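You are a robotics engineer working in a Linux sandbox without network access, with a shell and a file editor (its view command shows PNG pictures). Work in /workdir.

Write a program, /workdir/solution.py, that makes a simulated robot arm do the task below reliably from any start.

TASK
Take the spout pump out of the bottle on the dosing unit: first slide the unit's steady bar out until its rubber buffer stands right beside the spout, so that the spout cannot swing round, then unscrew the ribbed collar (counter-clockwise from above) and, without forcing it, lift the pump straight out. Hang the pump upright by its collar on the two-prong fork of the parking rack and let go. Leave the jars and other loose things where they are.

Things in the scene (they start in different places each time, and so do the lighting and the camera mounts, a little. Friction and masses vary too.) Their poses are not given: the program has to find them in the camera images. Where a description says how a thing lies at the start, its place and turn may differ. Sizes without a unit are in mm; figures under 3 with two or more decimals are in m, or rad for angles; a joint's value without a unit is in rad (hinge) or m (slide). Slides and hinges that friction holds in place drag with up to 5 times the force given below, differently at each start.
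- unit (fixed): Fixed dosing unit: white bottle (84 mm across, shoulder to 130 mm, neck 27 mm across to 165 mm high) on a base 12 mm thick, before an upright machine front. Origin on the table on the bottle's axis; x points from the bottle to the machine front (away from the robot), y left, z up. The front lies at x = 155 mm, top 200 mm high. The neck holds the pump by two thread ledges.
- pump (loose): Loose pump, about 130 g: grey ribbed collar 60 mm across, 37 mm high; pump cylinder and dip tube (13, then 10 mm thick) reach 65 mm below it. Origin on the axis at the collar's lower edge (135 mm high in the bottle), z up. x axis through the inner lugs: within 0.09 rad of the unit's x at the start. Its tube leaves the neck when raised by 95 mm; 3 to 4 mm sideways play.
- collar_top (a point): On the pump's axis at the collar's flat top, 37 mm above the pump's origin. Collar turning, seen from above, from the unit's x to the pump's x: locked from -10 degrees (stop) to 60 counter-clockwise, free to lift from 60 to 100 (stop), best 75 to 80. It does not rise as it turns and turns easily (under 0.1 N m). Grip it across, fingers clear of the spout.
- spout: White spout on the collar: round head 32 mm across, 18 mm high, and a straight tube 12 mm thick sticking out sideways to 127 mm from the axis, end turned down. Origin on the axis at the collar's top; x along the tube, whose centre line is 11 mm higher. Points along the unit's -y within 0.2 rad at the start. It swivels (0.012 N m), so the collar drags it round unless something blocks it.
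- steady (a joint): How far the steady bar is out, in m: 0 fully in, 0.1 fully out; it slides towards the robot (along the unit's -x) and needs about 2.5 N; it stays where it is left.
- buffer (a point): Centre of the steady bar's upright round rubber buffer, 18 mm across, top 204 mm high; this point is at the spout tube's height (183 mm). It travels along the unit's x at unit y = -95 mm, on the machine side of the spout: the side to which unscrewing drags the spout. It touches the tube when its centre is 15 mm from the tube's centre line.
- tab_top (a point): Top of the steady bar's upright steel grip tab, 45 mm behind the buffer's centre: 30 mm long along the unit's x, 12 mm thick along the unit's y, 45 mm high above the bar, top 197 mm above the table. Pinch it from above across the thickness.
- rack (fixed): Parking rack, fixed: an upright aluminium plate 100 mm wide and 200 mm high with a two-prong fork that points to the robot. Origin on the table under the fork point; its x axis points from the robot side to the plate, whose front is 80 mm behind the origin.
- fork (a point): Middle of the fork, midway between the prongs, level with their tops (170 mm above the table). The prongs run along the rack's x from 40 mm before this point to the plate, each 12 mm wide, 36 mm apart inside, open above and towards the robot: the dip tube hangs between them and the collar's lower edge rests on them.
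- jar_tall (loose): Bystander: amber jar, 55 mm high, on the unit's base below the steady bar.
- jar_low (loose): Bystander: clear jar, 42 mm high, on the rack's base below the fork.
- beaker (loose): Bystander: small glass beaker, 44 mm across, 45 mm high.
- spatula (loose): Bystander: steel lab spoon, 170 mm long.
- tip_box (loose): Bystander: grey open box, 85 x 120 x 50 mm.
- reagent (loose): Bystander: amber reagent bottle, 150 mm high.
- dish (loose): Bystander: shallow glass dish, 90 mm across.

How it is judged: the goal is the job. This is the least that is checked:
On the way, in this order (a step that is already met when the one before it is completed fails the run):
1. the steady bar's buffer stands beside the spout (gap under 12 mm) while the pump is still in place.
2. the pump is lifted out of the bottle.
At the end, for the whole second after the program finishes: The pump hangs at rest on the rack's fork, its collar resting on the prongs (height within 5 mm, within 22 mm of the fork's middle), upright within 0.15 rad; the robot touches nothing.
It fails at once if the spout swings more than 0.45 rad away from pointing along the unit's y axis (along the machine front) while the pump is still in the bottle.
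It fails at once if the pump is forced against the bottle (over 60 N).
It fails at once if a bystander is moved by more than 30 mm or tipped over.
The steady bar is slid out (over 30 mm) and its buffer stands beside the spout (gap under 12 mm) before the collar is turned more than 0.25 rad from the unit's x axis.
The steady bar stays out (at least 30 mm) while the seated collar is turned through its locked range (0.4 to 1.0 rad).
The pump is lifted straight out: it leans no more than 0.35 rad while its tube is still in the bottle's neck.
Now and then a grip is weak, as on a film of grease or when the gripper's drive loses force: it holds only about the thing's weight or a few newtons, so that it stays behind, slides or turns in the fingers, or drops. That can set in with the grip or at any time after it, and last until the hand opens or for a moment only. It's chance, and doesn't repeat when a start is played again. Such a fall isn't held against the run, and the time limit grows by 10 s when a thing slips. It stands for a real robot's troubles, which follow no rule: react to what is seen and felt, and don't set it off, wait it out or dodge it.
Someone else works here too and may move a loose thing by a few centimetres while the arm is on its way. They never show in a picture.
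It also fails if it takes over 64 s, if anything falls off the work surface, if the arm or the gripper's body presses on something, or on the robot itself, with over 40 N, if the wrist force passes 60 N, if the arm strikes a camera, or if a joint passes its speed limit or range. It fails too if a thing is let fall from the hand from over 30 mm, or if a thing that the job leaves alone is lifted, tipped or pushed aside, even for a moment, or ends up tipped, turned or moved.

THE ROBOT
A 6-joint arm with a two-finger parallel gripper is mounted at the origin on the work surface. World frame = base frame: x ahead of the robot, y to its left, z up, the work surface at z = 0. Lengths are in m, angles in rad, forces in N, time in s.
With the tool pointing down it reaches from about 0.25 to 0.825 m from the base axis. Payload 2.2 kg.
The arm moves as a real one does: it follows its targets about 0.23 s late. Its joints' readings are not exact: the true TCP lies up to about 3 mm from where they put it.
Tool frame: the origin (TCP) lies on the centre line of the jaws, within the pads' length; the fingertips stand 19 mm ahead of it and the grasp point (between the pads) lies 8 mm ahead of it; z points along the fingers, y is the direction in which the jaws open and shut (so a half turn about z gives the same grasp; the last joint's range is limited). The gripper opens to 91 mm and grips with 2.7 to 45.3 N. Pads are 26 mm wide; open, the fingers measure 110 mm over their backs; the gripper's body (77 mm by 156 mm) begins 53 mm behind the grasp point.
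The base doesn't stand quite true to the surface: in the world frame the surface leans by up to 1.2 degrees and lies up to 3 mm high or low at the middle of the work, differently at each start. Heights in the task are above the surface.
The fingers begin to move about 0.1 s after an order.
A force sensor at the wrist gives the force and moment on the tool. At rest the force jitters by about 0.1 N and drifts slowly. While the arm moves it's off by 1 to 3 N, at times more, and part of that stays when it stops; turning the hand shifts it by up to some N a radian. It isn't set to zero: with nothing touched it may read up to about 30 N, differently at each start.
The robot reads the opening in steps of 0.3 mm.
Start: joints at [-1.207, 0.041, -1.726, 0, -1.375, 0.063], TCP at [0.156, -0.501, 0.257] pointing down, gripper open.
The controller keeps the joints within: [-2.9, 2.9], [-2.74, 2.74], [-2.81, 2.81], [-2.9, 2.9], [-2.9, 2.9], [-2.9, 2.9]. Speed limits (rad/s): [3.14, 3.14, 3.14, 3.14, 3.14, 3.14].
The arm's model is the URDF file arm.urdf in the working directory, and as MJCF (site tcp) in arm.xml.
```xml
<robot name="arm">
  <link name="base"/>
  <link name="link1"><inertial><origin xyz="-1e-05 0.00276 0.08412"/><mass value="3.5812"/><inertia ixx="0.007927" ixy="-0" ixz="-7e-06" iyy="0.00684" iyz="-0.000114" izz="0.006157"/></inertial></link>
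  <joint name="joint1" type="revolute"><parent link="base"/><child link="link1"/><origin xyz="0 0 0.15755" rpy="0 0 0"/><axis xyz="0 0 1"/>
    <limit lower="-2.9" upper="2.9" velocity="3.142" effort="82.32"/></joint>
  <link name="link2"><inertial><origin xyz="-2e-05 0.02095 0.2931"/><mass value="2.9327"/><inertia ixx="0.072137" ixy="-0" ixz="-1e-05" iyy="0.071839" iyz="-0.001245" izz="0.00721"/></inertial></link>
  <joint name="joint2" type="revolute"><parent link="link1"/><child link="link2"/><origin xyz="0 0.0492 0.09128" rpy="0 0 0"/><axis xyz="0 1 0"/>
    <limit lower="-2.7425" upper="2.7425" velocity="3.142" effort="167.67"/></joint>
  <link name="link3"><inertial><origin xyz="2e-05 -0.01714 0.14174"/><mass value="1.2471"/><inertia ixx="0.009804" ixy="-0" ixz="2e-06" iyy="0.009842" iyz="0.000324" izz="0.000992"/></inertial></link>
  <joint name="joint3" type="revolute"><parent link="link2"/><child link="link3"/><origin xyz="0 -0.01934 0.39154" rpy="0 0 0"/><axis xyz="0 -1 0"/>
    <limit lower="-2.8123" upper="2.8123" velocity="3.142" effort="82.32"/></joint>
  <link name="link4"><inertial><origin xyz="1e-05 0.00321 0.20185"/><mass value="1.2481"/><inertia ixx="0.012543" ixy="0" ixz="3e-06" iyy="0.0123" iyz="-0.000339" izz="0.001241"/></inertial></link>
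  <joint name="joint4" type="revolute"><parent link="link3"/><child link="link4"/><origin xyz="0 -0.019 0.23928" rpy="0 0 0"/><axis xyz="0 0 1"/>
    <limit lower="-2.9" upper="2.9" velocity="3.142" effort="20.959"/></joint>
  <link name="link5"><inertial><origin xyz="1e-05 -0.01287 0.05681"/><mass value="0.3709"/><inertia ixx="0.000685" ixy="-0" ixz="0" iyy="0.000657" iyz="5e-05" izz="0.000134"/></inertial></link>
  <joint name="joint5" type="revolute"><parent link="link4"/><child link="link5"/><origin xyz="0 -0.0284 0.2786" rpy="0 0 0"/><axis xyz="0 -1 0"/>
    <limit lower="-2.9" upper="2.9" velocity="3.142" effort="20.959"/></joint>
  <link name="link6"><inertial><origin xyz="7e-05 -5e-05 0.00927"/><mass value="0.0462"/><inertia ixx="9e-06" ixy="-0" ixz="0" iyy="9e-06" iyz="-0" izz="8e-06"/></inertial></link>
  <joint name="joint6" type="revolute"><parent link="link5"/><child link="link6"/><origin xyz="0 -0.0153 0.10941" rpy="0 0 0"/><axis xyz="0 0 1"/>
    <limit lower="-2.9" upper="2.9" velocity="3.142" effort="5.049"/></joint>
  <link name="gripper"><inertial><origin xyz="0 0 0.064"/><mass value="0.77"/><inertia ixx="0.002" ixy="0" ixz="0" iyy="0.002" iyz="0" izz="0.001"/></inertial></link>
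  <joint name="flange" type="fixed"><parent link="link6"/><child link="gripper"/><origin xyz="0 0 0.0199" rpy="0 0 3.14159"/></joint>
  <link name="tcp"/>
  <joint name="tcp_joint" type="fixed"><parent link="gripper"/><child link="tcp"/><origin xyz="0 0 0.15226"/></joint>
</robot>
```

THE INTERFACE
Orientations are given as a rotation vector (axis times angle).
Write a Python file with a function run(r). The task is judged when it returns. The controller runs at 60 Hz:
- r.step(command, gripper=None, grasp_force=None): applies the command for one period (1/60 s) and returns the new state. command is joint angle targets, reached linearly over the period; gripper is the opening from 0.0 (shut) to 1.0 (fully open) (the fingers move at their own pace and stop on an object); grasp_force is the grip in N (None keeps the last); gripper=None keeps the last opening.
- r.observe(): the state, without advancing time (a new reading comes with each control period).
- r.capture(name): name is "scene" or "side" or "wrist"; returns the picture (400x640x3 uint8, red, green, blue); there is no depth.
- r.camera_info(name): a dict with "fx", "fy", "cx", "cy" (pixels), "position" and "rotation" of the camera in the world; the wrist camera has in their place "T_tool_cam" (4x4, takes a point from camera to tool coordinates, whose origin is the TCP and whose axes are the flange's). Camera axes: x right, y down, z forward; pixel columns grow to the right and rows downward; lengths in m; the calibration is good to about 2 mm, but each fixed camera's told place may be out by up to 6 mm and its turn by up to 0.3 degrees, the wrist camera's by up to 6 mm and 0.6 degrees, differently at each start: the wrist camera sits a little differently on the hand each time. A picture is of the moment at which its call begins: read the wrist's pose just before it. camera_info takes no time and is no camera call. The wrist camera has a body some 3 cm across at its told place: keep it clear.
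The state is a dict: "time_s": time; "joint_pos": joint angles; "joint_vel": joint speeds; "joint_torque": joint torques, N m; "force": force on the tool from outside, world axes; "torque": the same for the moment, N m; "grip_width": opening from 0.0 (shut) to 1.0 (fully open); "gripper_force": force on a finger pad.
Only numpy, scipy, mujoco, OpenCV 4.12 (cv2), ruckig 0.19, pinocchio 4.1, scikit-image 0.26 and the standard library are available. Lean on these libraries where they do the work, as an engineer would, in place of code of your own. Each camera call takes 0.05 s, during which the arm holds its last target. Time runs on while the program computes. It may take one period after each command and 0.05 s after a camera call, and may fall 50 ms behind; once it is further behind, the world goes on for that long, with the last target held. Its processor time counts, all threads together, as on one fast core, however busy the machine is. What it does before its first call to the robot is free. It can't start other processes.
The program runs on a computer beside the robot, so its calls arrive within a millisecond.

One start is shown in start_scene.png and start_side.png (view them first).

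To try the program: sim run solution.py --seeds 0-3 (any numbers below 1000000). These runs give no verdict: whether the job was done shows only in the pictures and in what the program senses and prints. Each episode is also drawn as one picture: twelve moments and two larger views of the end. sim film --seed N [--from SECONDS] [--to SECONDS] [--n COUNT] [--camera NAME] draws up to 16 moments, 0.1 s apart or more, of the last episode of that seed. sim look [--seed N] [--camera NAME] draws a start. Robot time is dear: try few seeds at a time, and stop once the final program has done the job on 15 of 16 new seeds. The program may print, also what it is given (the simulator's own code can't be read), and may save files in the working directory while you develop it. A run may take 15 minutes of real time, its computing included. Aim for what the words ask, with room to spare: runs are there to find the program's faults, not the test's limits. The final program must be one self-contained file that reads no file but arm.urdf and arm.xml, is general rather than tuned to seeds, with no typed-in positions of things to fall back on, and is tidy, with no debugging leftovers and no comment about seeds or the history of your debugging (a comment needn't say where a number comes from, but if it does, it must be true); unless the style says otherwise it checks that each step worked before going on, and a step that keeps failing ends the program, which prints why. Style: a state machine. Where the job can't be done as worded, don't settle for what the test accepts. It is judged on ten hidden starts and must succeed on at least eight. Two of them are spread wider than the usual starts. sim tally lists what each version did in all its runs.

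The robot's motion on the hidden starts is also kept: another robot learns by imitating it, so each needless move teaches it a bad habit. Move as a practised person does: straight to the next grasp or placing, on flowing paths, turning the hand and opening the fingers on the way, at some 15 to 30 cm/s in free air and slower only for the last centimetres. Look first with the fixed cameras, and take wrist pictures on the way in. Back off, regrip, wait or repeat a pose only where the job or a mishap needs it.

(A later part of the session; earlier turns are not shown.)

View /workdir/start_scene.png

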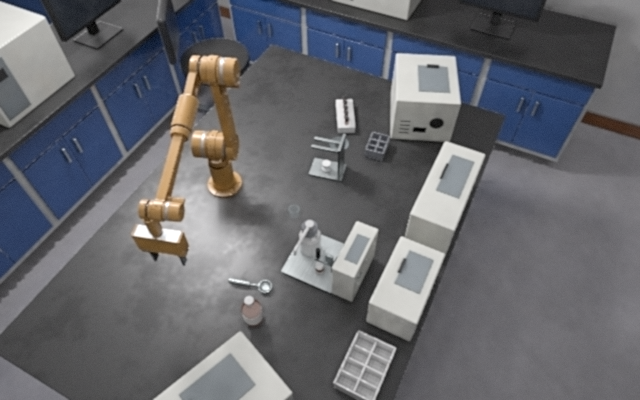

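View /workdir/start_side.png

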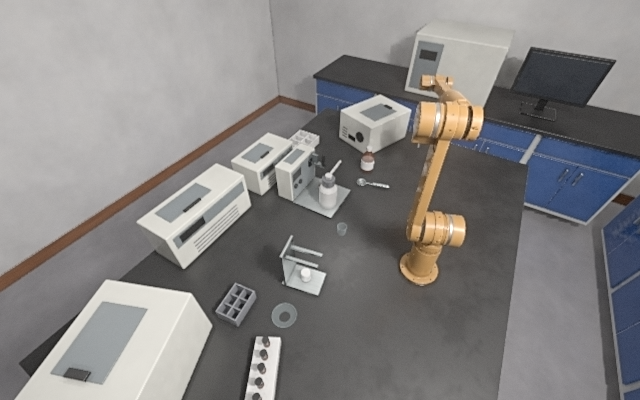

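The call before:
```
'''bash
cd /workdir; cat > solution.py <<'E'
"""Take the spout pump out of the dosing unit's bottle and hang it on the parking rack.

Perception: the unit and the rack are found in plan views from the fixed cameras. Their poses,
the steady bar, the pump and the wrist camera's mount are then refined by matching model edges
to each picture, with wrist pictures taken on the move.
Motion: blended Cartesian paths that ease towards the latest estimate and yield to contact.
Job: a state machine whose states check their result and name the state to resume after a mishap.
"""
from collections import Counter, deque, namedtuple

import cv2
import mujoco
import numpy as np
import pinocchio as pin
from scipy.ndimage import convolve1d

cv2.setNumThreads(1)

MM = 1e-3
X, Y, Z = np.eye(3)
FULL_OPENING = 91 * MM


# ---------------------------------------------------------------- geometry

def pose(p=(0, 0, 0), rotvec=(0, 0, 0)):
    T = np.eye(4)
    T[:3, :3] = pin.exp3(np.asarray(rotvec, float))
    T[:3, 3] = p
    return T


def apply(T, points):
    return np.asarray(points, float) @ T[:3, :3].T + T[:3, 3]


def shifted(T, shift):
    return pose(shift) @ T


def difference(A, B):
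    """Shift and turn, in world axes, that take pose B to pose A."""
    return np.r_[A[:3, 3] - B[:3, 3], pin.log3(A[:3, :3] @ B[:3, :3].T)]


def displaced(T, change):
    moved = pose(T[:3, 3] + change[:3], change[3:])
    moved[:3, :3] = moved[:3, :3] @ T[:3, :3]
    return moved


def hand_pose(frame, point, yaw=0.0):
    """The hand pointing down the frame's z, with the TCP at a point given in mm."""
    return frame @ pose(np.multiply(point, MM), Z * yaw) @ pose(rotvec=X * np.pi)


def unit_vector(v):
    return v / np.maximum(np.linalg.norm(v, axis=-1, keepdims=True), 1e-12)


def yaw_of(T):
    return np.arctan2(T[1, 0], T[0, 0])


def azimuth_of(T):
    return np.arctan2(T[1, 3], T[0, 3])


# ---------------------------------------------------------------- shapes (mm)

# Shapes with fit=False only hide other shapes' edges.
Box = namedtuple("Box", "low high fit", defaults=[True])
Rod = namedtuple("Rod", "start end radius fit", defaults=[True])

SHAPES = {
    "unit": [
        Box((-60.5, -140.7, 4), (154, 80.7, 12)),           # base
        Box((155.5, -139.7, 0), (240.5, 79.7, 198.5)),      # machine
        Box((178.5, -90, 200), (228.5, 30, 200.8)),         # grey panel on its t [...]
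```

```text
25 rack [0.2, 0.31, 0.28]  25 unit [0.0, 0.33, 0.28]  
26 rack [0.2, 0.36, 0.27]  26 unit [0.0, 0.44, 0.45]  
27 rack [0.25, 0.33, 0.45]  27 unit [0.0, 0.52, 0.2]  
28 rack [0.24, 0.45, 0.47]  28 unit [0.0, 0.31, 0.38]  
29 rack [0.22, 0.35, 0.37]  29 unit [0.0, 0.34, 0.27]  
30 rack [0.26, 0.4, 0.25]  30 unit [0.0, 0.35, 0.33]  
seed 31: ran (12.82 s, 0.07 s of it while the program computed)
  peaks (forces smoothed over 0.04 s; joint_speed as a share of its limit): {'wrist_N': 11.14, 'joint_speed': 0.51}
      0.0 s  survey
      0.2 s  reach_tab
      3.0 s  slide_bar
      3.9 s  reach_collar
      5.7 s  unscrew
      7.2 s  carry
     10.6 s  release
    Done: the pump hangs on the fork.
       gap 2.9 spout -0.04 end rack [  0.6   1.5 167.7] [0.01 0.  ]
       t:86,68 u:80,85,85,79,88,65,72,72 r:91,91,49,74,75,81 p:91,70,78,61,0,63,77,68,72,66,72,80 b:80,74,74,75,66,82
seed 32: ran (13.32 s, 0.07 s of it while the program computed)
  peaks (forces smoothed over 0.04 s; joint_speed as a share of its limit): {'wrist_N': 13.39, 'joint_speed': 0.51}
      0.0 s  survey
      0.2 s  reach_tab
      3.5 s  slide_bar
      4.4 s  reach_collar
      6.2 s  unscrew
      7.7 s  carry
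     11.1 s  release
    Done: the pump hangs on the fork.
       gap 2.5 spout 0.10 end rack [ -0.4   2.9 169.5] [0.01 0.  ]
       t:84,80 u:89,75,80,64,76,58,55,56 r:80,73,0,56,78,71 p:92,76,65,75,0,61,59,68,76,73,73,73 b:66,42,63,65,47,46
2 run
```

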